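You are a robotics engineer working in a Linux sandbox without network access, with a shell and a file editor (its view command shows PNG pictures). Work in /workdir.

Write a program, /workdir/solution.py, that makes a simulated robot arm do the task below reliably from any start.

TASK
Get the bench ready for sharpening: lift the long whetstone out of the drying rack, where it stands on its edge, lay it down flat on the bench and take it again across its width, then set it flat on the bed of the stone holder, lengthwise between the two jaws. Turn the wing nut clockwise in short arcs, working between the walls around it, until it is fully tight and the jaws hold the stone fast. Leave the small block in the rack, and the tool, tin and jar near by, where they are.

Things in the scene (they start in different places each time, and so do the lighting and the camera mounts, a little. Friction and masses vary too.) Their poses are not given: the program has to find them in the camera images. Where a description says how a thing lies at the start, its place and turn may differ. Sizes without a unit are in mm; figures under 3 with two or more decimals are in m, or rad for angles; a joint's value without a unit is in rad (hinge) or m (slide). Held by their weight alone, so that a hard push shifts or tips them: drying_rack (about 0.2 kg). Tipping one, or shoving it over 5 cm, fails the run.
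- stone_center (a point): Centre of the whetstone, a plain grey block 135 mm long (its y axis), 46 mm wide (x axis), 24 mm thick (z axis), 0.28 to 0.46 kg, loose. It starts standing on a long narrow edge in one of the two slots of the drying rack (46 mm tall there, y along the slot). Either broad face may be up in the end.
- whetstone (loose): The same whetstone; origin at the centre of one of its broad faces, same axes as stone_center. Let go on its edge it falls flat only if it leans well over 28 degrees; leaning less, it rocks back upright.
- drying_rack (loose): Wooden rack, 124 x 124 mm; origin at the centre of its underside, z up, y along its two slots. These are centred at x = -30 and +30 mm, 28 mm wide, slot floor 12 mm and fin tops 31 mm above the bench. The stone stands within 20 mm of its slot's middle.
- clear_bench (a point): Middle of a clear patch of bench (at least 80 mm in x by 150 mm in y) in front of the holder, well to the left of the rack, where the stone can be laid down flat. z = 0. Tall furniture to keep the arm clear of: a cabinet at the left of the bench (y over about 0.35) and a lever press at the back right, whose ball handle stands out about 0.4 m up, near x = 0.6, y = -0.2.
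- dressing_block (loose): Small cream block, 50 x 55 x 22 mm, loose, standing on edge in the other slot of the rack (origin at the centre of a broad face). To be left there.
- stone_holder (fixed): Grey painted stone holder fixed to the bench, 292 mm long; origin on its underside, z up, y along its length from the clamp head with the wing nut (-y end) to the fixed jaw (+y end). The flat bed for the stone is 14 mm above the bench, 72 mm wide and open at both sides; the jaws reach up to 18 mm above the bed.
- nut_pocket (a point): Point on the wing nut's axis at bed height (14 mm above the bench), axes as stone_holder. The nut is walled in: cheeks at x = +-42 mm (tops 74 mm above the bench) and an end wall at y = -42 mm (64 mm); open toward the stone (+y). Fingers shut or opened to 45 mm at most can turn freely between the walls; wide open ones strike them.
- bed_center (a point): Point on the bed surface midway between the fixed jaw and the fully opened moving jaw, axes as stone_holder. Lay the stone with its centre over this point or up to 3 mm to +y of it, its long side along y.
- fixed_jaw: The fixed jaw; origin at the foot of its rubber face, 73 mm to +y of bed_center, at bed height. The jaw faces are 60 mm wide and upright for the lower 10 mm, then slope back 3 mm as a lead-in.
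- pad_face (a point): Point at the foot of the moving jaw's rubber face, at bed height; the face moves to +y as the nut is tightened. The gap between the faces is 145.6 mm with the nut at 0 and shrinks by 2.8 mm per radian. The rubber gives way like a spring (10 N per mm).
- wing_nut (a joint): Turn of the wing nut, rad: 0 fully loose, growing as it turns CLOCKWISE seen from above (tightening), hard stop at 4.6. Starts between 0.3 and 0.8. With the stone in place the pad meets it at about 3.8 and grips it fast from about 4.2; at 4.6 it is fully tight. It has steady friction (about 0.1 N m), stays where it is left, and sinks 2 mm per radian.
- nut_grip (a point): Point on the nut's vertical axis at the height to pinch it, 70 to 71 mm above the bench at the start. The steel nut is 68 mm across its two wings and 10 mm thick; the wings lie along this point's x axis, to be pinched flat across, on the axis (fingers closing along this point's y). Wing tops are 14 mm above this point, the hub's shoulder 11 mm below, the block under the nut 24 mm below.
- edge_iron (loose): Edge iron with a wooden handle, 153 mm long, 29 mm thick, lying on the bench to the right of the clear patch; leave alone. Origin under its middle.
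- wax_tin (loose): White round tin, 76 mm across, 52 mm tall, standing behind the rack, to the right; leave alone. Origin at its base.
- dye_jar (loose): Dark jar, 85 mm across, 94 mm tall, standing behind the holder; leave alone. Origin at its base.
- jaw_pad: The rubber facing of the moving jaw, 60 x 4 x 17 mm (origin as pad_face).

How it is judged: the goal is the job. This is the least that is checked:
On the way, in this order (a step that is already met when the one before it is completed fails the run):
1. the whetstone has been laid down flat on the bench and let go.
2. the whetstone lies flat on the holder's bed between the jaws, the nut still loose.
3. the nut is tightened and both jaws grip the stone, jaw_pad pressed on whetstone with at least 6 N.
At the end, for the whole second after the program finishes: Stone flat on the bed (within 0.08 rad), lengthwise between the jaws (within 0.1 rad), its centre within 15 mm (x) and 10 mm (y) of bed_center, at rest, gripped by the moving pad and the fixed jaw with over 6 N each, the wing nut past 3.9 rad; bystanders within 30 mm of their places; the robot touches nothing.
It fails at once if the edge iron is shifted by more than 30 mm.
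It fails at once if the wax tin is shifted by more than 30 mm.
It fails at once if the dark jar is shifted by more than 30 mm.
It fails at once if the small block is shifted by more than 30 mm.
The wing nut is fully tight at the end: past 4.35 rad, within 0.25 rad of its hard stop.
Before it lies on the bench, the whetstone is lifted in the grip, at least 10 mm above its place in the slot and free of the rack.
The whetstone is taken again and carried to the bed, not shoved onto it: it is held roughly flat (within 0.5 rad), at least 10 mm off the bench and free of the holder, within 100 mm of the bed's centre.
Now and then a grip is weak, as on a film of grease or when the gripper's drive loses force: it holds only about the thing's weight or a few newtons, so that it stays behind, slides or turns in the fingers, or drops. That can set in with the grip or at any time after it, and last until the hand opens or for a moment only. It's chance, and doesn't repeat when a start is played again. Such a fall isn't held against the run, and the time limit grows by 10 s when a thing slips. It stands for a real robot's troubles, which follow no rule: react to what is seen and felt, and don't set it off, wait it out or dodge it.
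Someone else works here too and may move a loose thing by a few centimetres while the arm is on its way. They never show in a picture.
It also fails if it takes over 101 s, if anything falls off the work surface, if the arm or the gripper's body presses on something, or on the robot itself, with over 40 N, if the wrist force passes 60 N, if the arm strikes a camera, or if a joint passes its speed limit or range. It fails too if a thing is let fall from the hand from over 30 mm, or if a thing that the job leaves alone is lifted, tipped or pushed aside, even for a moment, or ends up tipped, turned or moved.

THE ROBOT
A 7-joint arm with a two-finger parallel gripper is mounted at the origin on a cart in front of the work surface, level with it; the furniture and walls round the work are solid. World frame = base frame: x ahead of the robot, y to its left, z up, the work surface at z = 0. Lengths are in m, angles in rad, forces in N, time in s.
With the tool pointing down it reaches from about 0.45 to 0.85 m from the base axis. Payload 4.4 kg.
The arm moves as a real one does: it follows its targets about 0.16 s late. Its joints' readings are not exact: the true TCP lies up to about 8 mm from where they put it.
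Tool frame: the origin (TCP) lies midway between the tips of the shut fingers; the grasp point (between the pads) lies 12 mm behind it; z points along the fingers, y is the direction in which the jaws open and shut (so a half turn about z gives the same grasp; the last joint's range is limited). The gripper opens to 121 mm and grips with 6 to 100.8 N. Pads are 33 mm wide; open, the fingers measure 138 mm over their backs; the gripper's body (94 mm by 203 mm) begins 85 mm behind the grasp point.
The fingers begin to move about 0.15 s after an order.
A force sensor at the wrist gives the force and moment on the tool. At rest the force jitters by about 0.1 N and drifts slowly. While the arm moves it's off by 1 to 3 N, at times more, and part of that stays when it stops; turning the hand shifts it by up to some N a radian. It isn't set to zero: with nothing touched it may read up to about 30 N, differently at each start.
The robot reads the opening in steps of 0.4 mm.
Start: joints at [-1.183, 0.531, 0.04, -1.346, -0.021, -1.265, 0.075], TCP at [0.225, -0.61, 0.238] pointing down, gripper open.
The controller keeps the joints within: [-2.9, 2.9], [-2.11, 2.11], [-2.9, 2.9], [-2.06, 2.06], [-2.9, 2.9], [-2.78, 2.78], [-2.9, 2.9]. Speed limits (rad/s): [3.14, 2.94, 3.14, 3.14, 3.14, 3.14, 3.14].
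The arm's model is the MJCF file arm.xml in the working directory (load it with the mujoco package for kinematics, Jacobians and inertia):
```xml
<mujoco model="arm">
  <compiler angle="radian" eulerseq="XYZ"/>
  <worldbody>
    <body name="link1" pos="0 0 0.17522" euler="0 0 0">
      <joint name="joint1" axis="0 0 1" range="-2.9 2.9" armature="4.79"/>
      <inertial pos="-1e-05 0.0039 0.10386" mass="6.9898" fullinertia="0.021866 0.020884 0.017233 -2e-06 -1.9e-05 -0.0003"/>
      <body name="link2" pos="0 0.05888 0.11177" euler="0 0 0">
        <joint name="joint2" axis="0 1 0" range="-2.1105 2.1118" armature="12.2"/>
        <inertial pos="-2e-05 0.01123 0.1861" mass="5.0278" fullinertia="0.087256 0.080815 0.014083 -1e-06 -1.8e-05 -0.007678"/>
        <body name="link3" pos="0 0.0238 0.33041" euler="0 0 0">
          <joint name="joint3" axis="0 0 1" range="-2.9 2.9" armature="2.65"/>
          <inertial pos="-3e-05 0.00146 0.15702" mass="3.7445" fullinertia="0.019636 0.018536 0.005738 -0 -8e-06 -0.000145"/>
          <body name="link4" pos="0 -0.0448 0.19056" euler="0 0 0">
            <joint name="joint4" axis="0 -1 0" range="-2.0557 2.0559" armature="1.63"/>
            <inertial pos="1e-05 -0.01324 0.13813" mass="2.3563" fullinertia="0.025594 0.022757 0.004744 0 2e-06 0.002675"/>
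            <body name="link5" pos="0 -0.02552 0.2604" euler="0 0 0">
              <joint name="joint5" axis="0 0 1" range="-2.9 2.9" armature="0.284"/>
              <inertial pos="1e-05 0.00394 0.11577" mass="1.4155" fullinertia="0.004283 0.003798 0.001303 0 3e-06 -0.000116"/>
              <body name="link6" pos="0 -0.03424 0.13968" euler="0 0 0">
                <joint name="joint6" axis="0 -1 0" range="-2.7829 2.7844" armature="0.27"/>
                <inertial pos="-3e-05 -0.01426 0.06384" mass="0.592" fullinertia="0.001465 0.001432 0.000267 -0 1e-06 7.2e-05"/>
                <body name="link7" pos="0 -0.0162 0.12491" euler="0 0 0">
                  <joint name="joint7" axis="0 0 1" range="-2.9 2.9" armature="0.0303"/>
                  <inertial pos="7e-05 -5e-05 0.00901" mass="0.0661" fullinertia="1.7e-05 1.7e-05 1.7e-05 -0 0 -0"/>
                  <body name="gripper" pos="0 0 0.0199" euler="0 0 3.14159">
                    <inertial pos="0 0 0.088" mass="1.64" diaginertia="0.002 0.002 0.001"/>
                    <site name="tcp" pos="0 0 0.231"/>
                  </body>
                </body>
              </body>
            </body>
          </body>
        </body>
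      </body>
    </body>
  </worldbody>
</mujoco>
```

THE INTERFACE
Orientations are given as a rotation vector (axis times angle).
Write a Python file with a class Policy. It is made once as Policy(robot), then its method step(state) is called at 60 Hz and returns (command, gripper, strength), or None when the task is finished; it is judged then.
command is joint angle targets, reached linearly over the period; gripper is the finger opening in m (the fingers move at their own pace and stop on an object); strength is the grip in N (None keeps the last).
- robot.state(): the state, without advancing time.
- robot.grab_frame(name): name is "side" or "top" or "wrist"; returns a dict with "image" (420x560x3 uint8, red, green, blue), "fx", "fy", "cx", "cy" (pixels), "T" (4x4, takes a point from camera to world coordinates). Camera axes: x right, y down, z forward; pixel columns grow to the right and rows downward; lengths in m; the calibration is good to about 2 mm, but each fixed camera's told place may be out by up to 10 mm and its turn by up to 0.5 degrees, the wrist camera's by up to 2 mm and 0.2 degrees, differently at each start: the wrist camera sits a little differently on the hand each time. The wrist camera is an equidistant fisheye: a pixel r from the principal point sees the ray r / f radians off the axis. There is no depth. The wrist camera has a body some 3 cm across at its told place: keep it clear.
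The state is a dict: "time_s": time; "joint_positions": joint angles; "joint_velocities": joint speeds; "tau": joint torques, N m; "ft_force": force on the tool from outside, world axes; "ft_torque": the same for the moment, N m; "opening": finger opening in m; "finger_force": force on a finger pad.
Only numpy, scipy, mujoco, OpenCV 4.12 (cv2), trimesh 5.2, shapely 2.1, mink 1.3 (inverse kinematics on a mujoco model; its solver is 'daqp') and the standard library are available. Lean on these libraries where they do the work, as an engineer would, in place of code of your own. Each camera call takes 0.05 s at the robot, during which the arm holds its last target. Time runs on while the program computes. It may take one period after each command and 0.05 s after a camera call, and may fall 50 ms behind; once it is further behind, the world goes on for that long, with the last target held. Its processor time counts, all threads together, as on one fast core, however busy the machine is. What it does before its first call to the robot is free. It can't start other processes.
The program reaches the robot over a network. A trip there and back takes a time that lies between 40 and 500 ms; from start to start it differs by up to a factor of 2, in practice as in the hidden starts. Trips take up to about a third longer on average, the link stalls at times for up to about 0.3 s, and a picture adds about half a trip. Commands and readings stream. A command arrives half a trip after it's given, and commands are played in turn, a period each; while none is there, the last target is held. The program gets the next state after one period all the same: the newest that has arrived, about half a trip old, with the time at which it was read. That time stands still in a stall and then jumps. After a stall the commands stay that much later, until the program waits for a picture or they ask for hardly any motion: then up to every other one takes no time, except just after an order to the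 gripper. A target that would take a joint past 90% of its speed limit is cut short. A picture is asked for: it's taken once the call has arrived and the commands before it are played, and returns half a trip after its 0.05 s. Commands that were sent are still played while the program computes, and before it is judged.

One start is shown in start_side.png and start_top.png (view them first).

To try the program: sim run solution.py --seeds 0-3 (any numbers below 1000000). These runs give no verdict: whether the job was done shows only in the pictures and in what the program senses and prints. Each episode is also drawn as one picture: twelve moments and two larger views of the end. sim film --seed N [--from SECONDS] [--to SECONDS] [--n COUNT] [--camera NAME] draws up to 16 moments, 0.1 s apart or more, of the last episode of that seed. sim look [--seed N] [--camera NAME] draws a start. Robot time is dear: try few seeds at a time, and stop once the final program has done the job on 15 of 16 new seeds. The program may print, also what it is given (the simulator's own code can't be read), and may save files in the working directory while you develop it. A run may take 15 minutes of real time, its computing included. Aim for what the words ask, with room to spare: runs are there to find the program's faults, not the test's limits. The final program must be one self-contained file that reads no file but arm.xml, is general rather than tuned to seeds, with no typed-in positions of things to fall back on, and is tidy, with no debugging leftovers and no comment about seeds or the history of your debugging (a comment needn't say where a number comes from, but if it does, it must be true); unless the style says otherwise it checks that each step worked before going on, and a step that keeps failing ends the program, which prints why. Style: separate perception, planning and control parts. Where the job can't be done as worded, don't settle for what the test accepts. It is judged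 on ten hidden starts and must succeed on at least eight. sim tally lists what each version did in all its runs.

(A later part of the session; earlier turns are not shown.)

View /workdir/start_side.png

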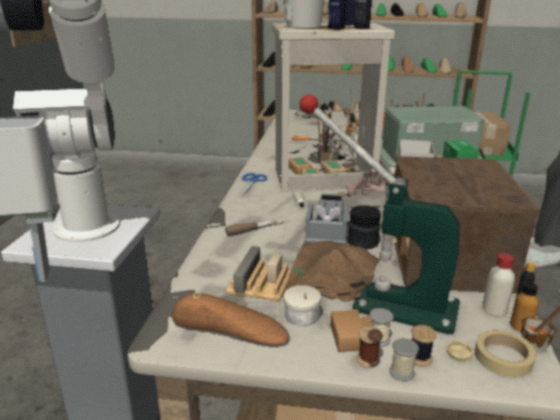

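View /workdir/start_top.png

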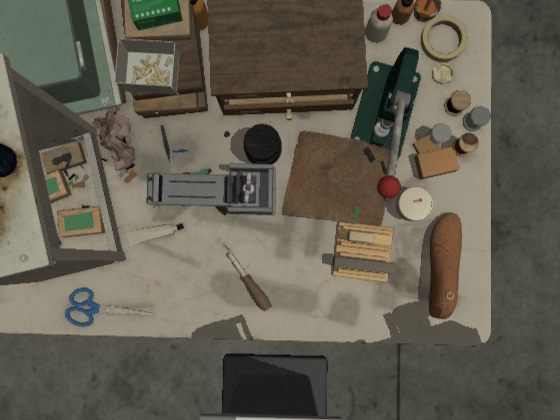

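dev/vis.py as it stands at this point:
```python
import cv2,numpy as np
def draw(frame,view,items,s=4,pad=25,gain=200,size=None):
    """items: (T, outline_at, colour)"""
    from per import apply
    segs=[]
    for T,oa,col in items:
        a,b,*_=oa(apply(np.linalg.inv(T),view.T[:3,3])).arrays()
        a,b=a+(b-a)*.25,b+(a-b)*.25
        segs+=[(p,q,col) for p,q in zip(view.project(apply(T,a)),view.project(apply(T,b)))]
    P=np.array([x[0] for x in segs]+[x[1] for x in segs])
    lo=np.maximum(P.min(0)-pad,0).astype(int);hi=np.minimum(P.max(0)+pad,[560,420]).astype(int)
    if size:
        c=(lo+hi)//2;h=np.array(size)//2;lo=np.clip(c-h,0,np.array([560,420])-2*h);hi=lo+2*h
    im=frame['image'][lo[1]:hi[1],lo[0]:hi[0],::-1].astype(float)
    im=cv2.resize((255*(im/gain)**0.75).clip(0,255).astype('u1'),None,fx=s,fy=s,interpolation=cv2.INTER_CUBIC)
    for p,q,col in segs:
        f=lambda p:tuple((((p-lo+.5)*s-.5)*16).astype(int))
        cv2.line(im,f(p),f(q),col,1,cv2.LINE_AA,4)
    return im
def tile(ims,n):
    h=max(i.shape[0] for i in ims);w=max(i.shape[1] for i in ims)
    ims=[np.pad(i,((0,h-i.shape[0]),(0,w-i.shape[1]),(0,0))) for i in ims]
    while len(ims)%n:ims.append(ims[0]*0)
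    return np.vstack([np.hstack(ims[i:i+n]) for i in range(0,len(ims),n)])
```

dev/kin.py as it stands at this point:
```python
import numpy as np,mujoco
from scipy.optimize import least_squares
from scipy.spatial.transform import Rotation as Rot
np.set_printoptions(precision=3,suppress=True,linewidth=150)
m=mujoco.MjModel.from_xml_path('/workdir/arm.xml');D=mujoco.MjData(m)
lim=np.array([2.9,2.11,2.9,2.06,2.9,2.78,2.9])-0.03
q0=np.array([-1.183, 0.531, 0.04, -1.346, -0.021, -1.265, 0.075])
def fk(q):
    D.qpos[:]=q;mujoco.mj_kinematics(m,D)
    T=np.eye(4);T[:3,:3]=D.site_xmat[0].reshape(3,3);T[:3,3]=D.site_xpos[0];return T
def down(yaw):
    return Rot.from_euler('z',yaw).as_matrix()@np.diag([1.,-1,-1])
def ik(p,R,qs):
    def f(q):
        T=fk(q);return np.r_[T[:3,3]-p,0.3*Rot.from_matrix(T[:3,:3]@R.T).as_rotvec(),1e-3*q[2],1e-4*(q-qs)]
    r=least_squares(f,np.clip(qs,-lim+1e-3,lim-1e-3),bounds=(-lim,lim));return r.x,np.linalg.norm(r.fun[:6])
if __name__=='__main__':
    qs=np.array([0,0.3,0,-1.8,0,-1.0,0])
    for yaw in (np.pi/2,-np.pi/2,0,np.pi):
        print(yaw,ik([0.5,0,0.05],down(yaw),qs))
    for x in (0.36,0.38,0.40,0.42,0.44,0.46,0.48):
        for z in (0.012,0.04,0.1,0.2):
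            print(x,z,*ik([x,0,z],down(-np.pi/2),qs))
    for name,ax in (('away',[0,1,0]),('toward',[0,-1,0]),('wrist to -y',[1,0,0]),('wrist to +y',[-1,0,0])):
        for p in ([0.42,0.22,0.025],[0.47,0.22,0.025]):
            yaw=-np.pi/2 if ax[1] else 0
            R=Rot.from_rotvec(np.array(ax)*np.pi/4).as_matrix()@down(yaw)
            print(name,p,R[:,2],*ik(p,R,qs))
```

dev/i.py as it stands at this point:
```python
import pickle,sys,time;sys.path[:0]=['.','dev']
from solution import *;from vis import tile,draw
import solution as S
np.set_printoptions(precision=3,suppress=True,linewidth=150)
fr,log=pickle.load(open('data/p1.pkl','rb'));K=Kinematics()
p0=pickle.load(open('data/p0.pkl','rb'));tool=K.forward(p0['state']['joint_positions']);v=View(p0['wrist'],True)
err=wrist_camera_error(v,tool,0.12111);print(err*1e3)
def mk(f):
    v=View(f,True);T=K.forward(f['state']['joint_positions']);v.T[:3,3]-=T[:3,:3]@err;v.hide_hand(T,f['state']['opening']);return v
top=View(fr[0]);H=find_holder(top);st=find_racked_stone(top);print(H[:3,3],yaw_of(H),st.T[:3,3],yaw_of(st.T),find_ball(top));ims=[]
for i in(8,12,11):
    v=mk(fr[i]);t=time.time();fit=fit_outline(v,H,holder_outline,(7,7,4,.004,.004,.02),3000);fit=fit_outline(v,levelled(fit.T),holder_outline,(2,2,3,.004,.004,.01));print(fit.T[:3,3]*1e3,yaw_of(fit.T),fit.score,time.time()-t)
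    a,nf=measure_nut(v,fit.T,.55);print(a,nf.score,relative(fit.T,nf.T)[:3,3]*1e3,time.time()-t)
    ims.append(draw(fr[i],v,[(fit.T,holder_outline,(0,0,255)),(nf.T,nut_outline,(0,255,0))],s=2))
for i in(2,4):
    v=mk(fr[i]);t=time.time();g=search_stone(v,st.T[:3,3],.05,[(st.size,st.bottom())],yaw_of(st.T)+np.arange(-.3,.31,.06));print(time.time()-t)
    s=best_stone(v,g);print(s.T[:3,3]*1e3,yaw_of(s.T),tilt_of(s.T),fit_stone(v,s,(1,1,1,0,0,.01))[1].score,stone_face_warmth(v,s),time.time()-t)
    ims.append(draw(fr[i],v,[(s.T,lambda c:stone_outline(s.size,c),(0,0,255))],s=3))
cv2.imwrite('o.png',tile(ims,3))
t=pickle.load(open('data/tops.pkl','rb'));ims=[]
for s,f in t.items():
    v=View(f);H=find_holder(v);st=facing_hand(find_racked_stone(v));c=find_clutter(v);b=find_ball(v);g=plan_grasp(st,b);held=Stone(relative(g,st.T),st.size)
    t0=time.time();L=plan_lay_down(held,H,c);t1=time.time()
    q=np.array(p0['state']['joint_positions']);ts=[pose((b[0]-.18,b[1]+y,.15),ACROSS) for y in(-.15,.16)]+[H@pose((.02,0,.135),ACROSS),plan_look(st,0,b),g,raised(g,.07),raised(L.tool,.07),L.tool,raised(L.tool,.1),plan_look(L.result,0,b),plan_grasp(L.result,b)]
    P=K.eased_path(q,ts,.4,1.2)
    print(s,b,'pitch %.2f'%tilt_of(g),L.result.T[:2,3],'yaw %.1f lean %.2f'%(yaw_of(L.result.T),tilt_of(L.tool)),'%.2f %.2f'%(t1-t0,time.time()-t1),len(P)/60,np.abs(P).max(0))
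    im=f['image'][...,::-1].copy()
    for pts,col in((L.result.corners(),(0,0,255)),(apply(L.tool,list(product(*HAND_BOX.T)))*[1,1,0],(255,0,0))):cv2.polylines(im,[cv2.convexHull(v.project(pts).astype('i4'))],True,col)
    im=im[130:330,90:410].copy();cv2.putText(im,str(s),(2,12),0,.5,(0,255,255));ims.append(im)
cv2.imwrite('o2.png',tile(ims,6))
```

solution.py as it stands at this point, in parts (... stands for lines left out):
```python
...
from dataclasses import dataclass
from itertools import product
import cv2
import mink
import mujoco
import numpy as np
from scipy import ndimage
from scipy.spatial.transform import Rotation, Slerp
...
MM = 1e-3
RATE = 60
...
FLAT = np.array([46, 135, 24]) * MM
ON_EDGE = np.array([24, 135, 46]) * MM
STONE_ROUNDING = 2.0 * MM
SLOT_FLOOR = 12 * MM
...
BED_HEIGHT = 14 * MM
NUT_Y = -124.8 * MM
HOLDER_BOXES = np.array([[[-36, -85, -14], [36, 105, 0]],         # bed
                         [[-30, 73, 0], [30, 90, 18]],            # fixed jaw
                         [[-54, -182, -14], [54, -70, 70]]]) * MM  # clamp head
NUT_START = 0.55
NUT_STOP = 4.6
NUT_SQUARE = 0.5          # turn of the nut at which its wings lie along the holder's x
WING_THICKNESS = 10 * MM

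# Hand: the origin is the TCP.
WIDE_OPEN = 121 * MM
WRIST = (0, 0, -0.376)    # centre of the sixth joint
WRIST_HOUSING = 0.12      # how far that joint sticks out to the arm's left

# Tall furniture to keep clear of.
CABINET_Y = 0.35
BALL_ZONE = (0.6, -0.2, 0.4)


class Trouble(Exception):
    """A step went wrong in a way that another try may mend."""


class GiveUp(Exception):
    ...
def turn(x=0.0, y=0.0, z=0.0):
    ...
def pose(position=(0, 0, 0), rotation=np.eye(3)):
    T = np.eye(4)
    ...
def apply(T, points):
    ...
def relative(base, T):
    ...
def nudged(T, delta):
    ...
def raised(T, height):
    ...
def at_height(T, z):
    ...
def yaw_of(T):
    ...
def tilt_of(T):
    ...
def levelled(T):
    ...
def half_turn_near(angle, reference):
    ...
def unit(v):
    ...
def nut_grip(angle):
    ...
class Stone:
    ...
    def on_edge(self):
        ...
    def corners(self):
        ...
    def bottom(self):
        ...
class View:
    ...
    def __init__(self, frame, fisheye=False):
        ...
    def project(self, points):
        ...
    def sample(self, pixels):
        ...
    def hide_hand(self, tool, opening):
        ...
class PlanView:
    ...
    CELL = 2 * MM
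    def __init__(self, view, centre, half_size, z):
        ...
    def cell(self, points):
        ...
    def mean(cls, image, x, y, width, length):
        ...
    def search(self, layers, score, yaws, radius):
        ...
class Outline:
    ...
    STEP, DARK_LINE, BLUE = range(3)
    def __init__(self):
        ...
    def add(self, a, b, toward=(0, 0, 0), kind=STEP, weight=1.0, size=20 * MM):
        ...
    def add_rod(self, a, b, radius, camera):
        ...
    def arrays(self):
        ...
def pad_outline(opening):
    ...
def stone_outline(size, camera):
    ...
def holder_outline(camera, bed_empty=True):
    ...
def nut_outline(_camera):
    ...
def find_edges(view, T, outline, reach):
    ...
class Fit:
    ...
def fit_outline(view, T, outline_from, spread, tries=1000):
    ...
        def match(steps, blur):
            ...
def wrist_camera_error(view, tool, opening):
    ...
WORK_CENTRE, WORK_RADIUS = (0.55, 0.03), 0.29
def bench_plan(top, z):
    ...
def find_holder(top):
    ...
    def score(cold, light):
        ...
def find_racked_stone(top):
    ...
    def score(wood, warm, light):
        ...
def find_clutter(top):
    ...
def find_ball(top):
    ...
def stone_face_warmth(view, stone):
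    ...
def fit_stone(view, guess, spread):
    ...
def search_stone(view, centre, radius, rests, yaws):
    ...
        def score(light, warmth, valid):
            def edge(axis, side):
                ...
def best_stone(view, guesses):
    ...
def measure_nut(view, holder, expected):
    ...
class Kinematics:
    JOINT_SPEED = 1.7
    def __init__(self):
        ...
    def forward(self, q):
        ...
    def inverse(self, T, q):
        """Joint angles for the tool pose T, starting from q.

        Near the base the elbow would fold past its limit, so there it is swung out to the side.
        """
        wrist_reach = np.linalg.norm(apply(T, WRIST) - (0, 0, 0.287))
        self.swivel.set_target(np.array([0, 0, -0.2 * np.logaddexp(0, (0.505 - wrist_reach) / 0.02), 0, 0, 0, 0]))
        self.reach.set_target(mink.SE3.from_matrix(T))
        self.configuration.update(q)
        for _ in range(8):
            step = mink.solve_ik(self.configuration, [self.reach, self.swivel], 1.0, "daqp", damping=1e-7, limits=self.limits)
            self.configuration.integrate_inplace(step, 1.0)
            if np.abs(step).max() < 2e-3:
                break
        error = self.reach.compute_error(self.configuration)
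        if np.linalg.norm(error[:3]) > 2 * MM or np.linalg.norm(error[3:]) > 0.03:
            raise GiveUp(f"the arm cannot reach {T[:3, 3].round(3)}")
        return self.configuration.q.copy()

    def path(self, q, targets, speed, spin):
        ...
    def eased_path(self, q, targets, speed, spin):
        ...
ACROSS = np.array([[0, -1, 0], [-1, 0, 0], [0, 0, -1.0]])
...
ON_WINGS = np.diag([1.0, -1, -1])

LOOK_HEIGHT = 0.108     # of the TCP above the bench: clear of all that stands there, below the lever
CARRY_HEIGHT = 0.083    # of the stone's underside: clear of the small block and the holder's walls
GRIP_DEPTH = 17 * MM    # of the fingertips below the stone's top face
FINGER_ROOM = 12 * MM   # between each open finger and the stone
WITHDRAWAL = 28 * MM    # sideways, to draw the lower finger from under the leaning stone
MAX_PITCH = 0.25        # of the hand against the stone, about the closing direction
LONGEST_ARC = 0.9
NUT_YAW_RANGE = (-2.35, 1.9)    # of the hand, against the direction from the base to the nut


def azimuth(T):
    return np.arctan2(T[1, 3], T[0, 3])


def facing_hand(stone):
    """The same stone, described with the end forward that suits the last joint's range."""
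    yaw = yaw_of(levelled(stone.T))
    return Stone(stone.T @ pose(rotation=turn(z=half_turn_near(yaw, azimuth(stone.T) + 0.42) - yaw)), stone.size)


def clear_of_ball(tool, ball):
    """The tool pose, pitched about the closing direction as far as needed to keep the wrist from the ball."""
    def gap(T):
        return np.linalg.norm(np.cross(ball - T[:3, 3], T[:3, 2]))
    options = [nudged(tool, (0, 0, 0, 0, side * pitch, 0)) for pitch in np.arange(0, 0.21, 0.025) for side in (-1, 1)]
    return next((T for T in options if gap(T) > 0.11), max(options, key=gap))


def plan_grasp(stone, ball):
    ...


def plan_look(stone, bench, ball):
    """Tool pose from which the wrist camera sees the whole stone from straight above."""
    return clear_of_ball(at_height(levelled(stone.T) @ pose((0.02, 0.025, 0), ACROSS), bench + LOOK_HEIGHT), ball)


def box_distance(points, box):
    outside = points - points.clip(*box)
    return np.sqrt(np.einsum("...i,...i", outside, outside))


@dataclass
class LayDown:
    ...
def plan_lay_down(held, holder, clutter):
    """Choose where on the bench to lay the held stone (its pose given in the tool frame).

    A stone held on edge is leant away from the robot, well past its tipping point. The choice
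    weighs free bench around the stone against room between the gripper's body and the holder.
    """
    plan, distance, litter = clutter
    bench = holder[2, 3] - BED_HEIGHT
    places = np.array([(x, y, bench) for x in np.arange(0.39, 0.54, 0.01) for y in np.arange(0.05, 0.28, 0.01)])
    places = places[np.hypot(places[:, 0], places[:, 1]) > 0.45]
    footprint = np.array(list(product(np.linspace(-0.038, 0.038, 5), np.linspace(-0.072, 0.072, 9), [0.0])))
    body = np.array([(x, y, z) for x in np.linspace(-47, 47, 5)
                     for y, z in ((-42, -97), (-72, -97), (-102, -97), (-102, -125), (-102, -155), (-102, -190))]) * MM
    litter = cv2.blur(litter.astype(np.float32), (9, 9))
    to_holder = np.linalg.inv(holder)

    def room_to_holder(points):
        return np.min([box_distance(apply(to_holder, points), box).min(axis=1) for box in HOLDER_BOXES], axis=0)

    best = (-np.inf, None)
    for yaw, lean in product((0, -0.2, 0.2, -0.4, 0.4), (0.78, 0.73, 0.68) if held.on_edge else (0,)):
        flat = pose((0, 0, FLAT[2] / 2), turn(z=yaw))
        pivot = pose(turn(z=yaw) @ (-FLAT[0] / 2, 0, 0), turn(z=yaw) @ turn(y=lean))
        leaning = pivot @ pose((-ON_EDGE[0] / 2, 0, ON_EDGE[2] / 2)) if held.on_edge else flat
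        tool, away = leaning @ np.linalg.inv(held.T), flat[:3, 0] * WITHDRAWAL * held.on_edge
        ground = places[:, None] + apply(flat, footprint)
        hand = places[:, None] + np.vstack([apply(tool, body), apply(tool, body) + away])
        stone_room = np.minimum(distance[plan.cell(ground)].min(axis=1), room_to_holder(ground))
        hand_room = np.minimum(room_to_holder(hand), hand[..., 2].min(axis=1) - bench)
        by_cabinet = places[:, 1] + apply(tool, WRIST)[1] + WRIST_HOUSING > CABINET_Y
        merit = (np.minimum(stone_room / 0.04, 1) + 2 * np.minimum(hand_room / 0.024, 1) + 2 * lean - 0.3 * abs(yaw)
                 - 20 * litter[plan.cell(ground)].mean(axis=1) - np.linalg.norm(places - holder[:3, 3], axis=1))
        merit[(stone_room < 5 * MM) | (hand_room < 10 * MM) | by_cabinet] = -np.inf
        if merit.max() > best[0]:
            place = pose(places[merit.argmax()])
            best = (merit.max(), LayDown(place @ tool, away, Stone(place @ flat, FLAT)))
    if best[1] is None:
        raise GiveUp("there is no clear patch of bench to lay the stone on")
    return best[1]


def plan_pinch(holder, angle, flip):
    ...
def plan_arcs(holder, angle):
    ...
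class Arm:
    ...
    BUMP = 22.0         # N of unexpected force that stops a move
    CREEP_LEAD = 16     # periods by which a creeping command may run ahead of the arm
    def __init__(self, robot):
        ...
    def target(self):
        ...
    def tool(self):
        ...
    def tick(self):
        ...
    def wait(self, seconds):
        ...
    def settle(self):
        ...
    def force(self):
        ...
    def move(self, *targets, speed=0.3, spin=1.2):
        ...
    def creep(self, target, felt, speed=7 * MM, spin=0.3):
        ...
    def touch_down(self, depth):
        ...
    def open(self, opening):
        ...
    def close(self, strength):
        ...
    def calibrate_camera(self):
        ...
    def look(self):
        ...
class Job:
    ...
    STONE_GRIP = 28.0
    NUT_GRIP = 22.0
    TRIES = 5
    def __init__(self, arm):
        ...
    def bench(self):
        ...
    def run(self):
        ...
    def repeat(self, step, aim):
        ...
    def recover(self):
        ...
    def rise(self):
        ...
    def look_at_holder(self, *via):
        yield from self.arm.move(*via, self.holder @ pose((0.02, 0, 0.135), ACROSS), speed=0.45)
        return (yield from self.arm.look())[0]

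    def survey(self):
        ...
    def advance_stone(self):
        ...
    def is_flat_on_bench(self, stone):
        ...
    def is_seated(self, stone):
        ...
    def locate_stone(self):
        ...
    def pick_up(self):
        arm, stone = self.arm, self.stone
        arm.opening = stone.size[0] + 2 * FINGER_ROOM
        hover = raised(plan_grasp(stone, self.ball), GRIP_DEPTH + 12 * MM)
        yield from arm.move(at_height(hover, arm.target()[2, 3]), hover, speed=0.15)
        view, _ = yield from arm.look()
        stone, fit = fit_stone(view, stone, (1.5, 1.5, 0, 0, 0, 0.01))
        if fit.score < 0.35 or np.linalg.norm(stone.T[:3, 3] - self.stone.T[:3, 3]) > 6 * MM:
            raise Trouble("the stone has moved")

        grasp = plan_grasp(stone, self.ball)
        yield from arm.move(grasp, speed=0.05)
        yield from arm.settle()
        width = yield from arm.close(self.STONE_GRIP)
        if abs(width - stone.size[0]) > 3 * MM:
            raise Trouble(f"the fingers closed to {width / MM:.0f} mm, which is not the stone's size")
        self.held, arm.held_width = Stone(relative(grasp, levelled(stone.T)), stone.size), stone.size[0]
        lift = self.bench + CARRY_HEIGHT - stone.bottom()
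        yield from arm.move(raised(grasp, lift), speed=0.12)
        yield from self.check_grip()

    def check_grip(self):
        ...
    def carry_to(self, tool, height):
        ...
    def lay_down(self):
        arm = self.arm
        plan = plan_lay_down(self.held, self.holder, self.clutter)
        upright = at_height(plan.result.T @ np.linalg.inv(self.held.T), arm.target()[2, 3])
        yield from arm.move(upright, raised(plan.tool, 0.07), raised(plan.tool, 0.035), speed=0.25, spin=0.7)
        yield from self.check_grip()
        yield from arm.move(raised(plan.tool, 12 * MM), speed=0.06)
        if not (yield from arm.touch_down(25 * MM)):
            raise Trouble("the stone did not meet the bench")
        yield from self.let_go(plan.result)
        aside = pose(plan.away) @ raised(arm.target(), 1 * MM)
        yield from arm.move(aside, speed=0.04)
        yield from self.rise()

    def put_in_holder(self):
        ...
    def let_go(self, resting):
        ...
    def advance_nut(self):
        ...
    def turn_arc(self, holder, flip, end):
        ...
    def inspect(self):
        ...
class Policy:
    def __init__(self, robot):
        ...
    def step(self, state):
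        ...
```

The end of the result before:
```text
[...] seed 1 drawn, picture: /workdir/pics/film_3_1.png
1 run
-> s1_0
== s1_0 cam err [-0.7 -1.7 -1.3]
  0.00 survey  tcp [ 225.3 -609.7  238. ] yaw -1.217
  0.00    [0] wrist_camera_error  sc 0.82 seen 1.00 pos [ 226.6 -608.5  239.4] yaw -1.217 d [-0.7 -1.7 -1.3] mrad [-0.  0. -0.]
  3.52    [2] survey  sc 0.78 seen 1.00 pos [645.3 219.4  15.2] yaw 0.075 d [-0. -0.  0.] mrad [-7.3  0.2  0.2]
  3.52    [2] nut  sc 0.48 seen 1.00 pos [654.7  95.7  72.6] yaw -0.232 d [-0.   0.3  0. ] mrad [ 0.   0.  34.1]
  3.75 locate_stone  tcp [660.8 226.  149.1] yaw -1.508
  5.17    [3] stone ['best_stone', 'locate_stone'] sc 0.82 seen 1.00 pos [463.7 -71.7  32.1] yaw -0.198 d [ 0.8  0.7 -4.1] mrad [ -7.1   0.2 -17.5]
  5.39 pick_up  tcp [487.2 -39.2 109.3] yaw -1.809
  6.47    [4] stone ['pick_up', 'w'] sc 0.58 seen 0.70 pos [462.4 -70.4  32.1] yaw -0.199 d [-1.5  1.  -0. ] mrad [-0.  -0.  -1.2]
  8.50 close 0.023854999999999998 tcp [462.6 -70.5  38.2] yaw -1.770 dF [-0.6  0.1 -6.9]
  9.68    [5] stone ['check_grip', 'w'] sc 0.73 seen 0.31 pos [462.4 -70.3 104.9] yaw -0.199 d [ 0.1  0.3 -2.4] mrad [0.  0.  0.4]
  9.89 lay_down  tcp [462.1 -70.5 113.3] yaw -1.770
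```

```bash
cd /workdir; sim film --seed 1 --from 10.5 --to 12.1 --n 6 --camera top; sim film --seed 1 --from 10.5 --to 12.1 --n 6 --camera side
```

View /workdir/pics/film_3_1.png

```text
picture: /workdir/pics/part_0_1.png
picture: /workdir/pics/part_1_1.png
```

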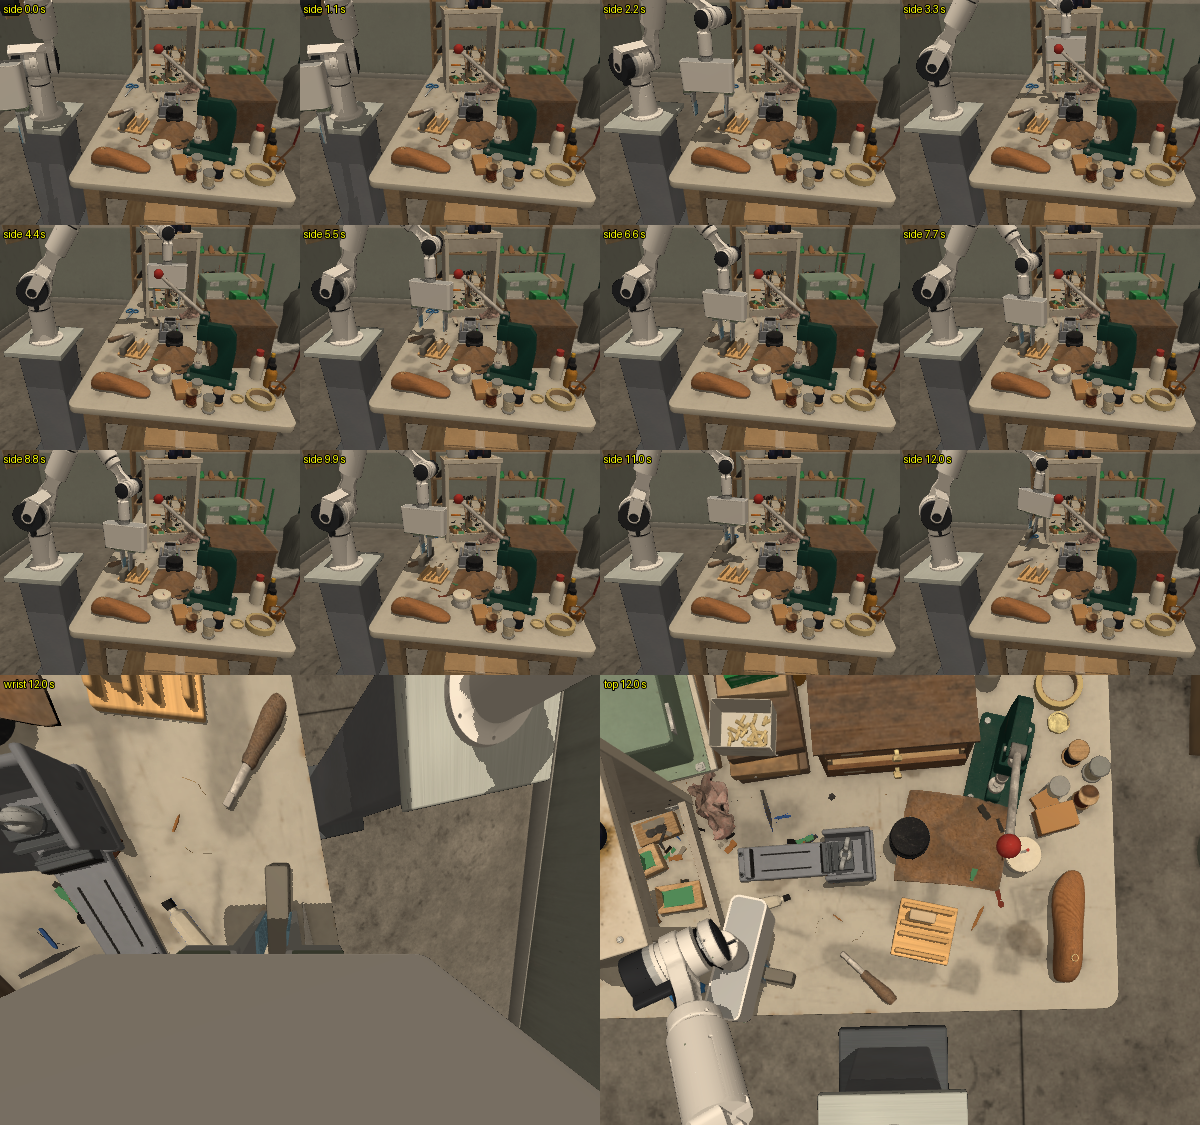

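```bash
cd /workdir; cat > dev/j.py <<'E'
import pickle,sys;sys.path[:0]=['.','dev']
from solution import *;from vis import tile
import kin
fr,log=pickle.load(open('data/p1.pkl','rb'))
ims=[]
def cab(c,yaw,d,h):
    T=pose((*c,0),turn(z=yaw));P=[apply(T,(x,y,z)) for x in(0,d) for y in(0,.5) for z in(0,h)]
    return [(P[a],P[b]) for a,b in((0,1),(4,5),(0,4),(1,5),(0,2),(1,3))]
for i,(x0,y0,w,h,s) in((7,(0,120,260,300,3)),(0,(0,20,260,300,3)),(3,(170,0,260,300,3)),(17,(170,0,260,300,3))):
    f=fr[i];v=View(f);kin.fk(f['state']['joint_positions']);D=kin.D
    im=cv2.resize(f['image'][y0:y0+h,x0:x0+w,::-1],None,fx=s,fy=s,interpolation=cv2.INTER_CUBIC)
    g=lambda P:tuple(((v.project(P)-[x0,y0]+.5)*s).astype(int))
    for a,b in cab((.49,.355),.3,.29,.5):cv2.line(im,g(a),g(b),(0,255,0))
    T5=pose(D.xpos[5],D.xmat[5].reshape(3,3))
    for y in np.arange(-.08,.101,.02):
        for z in(.14,):cv2.circle(im,g(apply(T5,(0,y,z))),3,(0,0,255) if abs(y)>1e-6 else (255,0,0),-1)
    for z in np.arange(-.1,.2,.02):cv2.circle(im,g(apply(T5,(0,0,z))),2,(0,255,255),-1)
    ims.append(im)
cv2.imwrite('o.png',tile(ims,2))
E
python dev/j.py
```

View /workdir/o.png

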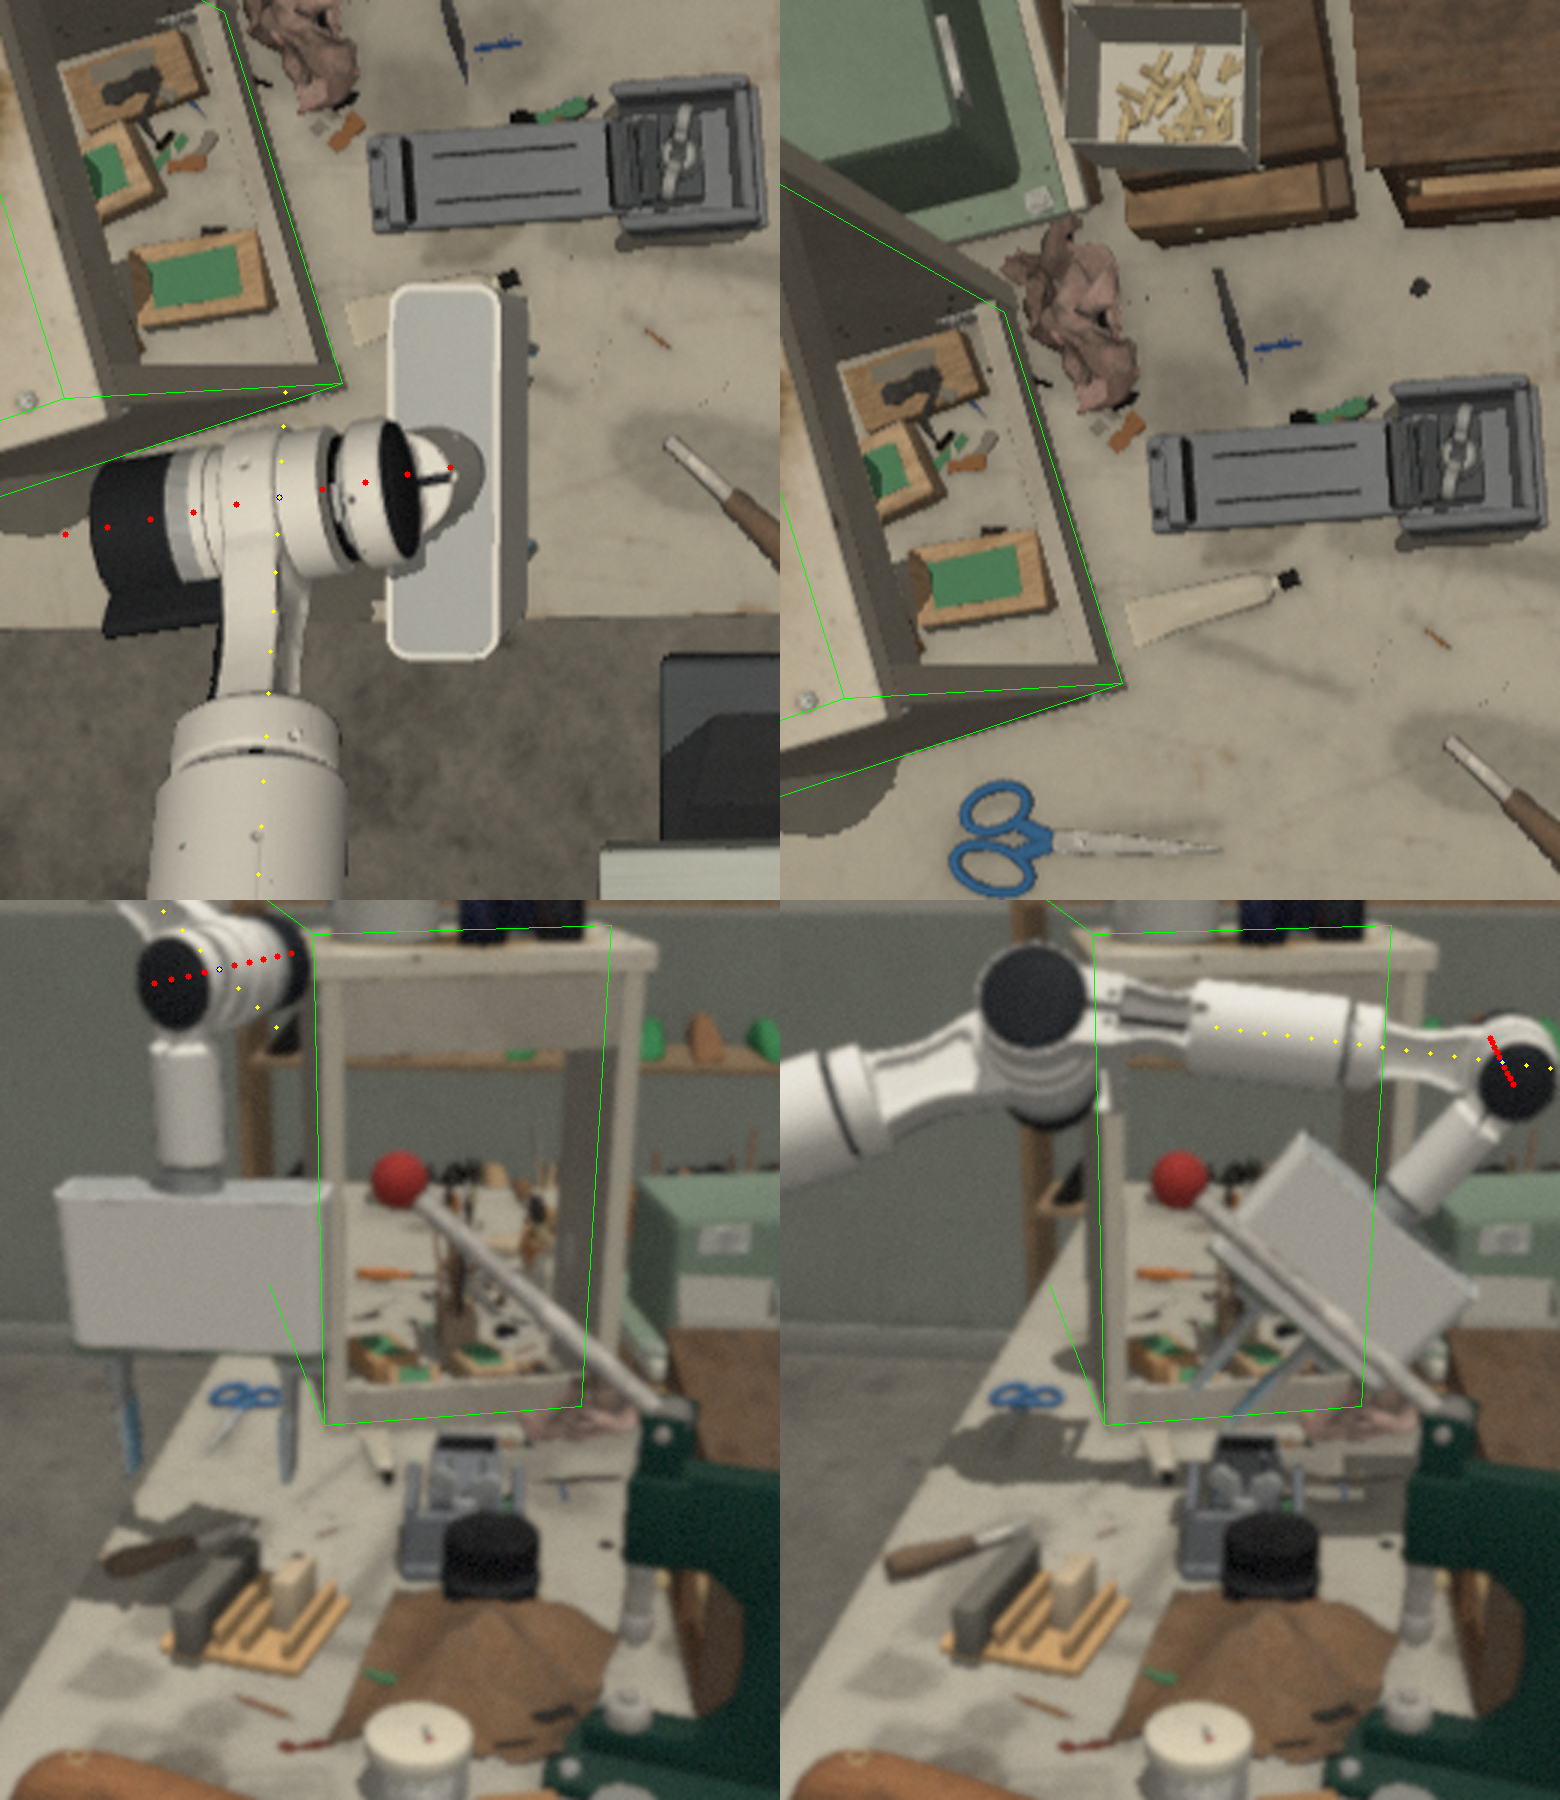

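```bash
cd /workdir; python - <<'E'
s=open('solution.py').read()
s=s.replace("WRIST_HOUSING = 0.12      # how far that joint sticks out to the arm's left\n","")
s=s.replace("CABINET_Y = 0.35\n","WRIST_MAX_Y = 0.175     # the sixth joint's housing sticks out 0.13 m further, toward the cabinet\n")
s=s.replace("by_cabinet = places[:, 1] + apply(tool, WRIST)[1] + WRIST_HOUSING > CABINET_Y","by_cabinet = (places[:, 1] + apply(tool, WRIST)[1] > WRIST_MAX_Y) | (places[:, 1] > WRIST_MAX_Y + 0.06)")
a=s.index("def clear_of_ball");b=s.index("def box_distance")
s=s[:a]+'''def pitched_clear(tools, ball):
    """The first tool pose, pitched about the closing direction as little as keeps the wrist clear of
    the ball and the cabinet in all of them."""
    def room(T):
        return min(np.linalg.norm(np.cross(ball - T[:3, 3], T[:3, 2])) - BALL_GAP, WRIST_MAX_Y - apply(T, WRIST)[1])
    pitches = [pose(rotation=turn(y=side * pitch)) for pitch in np.arange(0, MAX_PITCH, 0.02) for side in (-1, 1)]
    return tools[0] @ max(pitches, key=lambda pitch: min(0, *(room(T @ pitch) for T in tools)))


def plan_grasp(stone, ball, *destinations):
    """Tool pose that takes the stone from above, across its middle, and suits the poses it is to go to."""
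    grip = pose((0, 0, stone.size[2] / 2 - GRIP_DEPTH), ACROSS)
    tool = pitched_clear([levelled(T) @ grip for T in (stone.T, *destinations)], ball)
    return raised(tool, 8 * MM * tilt_of(tool))


def plan_look(stone, bench, ball):
    """Tool pose from which the wrist camera sees the whole stone from above."""
    return pitched_clear([at_height(levelled(stone.T) @ pose((0.02, 0.015, 0), ACROSS), bench + LOOK_HEIGHT)], ball)


'''+s[b:]
s=s.replace("MAX_PITCH = 0.25        # of the hand against the stone, about the closing direction\n","MAX_PITCH = 0.27        # of the hand against the stone, about the closing direction\nBALL_GAP = 0.095        # between the ball's centre and the tool axis\n")
s=s.replace('''        wrist_reach = np''','''        if apply(T, WRIST)[1] > WRIST_MAX_Y + 0.018:
            raise GiveUp("the wrist would come too close to the cabinet")
        wrist_reach = np''')
s=s.replace("product((0, -0.2, 0.2, -0.4, 0.4),","product((0, -0.12, -0.24, -0.36, -0.48, 0.2),").replace("stone_room / 0.04","stone_room / 0.03").replace("- 0.3 * abs(yaw)","- 0.2 * abs(yaw)")
s=s.replace("- np.linalg.norm(places - holder[:3, 3], axis=1))","- np.linalg.norm(places - holder[:3, 3], axis=1) - places[:, 1])")
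s=s.replace("self.holder @ pose((0.02, 0, 0.135), ACROSS), speed","pitched_clear([self.holder @ pose((0.02, 0, 0.135), ACROSS)], self.ball), speed")
s=s.replace("plan_grasp(stone, self.ball)","plan_grasp(stone, self.ball, *destinations)")
s=s.replace('''        arm.opening = stone.size[0] + 2 * FINGER_ROOM
''','''        destinations = [] if stone.on_edge else [self.holder]
        arm.opening = stone.size[0] + 2 * FINGER_ROOM
''')
s=s.replace('''        upright = at_height(plan.result.T @ np.linalg.inv(self.held.T), arm.target()[2, 3])
        yield from arm.move(upright, raised(plan.tool, 0.07), raised(plan.tool, 0.035), speed=0.25, spin=0.7)
''','''        yield from self.carry_to(plan.tool, 0.035)
''')
open('solution.py','w').write(s)
s=open('dev/i.py').read()
a=s.index("fr,log=");b=s.index("t=pickle.load(open('data/tops")
s=s[:a]+"K=Kinematics();p0=pickle.load(open('data/p0.pkl','rb'))\n"+s[b:]
s=s.replace("[H@pose((.02,0,.135),ACROSS),plan_look(st,0,b),g,raised(g,.07),raised(L.tool,.07),L.tool,raised(L.tool,.1),plan_look(L.result,0,b),plan_grasp(L.result,b)]","[pitched_clear([H@pose((.02,0,.135),ACROSS)],b),plan_look(st,0,b),g,raised(g,.07),at_height(L.tool,.112),L.tool,at_height(L.tool,.108),plan_look(facing_hand(L.result),0,b),(g2:=plan_grasp(facing_hand(L.result),b,H)),raised(g2,.08),raised(H@relative(L.result.T,g2),.08),plan_look(Stone(H,FLAT),0,b)]")
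s=s.replace("'pitch %.2f'%tilt_of(g)","'pitch %.2f %.2f'%(tilt_of(g),tilt_of(g2))").replace("s,b,'p","s,'p")
s=s.replace("list(product(*HAND_BOX.T))","list(product((-.047,.047),(-.102,.102),(-.097,-.23)))")
s=s.replace("np.abs(P).max(0))","np.abs(P).max(0),'cab %.3f ball %.3f'%clear(P[::3]))")
s=s.replace("for s,f in t.items():",'''import kin
CAB=np.linalg.inv(pose((.475,.335,0),turn(z=.3)))
ring=[(.037*np.cos(a),y,.14+.037*np.sin(a)) for a in np.arange(0,6.28,.5) for y in(-.07,0,.085)]+[(x,.085,.07) for x in(-.03,.03)]+[(.05*np.cos(a),.01+.05*np.sin(a),z) for a in np.arange(0,6.28,.5) for z in(0,-.1)]
hand=list(product((-.047,0,.047),np.linspace(-.102,.102,7),(-.097,-.16,-.231)))+[(.03*np.cos(a),.03*np.sin(a),z) for a in np.arange(0,6.28,.5) for z in np.arange(-.23,-.38,-.02)]
ROD=np.linspace((.623,-.177,.406),(.79,-.2,.27),20);RR=np.r_[.018,np.full(19,.009)]
def clear(P):
    c=b=9
    for q in P:
        T=kin.fk(q);D=kin.D;pts=np.vstack([apply(pose(D.xpos[5],D.xmat[5].reshape(3,3)),ring),apply(T,hand)])
        c=min(c,box_distance(apply(CAB,pts),np.array([[0,0,0],[.35,1,.7]])).min());b=min(b,(np.linalg.norm(pts[:,None]-ROD,axis=2)-RR).min())
    return c,b
for s,f in t.items():''')
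open('dev/i.py','w').write(s)
E
python dev/i.py
```

View /workdir/o2.png

```text
1 pitch 0.00 0.16 [0.39 0.23] yaw -0.4 lean 0.68 0.14 0.08 7.366666666666666 [1.183 0.78  0.825 2.008 1.092 1.377 2.099] cab 0.024 ball 0.068
2 pitch 0.12 0.04 [0.41 0.19] yaw 0.0 lean 0.74 0.11 0.08 7.133333333333334 [1.183 0.858 0.46  2.    0.541 1.523 2.161] cab 0.026 ball 0.020
3 pitch 0.16 0.16 [0.41 0.23] yaw -0.1 lean 0.74 0.12 0.08 7.3 [1.183 0.847 0.544 1.989 0.818 1.48  1.965] cab 0.031 ball 0.001
4 pitch 0.00 0.16 [0.39 0.23] yaw -0.4 lean 0.68 0.10 0.08 7.666666666666667 [1.183 0.78  0.825 2.008 1.093 1.383 2.188] cab 0.030 ball 0.039
5 pitch 0.00 0.14 [0.44 0.22] yaw -0.2 lean 0.78 0.10 0.07 6.916666666666667 [1.183 0.93  0.345 1.984 0.577 1.6   2.11 ] cab 0.024 ball 0.066
6 pitch 0.00 0.16 [0.5  0.23] yaw -0.2 lean 0.78 0.11 0.07 6.8 [1.183 1.022 0.125 1.978 0.353 1.722 2.073] cab 0.024 ball 0.062
7 pitch 0.00 0.16 [0.41 0.23] yaw -0.2 lean 0.78 0.11 0.08 7.566666666666666 [1.183 0.894 0.601 1.99  0.878 1.556 2.133] cab 0.022 ball 0.037
8 pitch 0.00 0.16 [0.39 0.23] yaw -0.4 lean 0.78 0.10 0.07 7.566666666666666 [1.183 0.85  0.825 2.008 1.092 1.484 2.087] cab 0.032 ball 0.041
9 pitch 0.00 0.02 [0.47 0.18] yaw -0.1 lean 0.73 0.10 0.07 6.116666666666666 [1.183 0.938 0.211 1.991 0.251 1.627 2.038] cab 0.024 ball 0.060
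10 pitch 0.00 0.08 [0.41 0.2 ] yaw -0.1 lean 0.78 0.10 0.08 7.383333333333334 [1.183 0.901 0.51  2.016 0.657 1.58  2.12 ] cab 0.026 ball 0.064
11 pitch 0.00 0.08 [0.41 0.2 ] yaw -0.1 lean 0.68 0.12 0.07 6.866666666666666 [1.183 0.827 0.51  2.003 0.657 1.473 2.147] cab 0.025 ball 0.049
Traceback (most recent call last):
  File "/workdir/dev/i.py", line 20, in <module>
    t0=time.time();L=plan_lay_down(held,H,c);t1=time.time()
                     ~~~~~~~~~~~~~^^^^^^^^^^
  File "/workdir/solution.py", line 680, in plan_lay_down
    raise GiveUp("there is no clear patch of bench to lay the stone on")
solution.GiveUp: there is no clear patch of bench to lay the stone on
```

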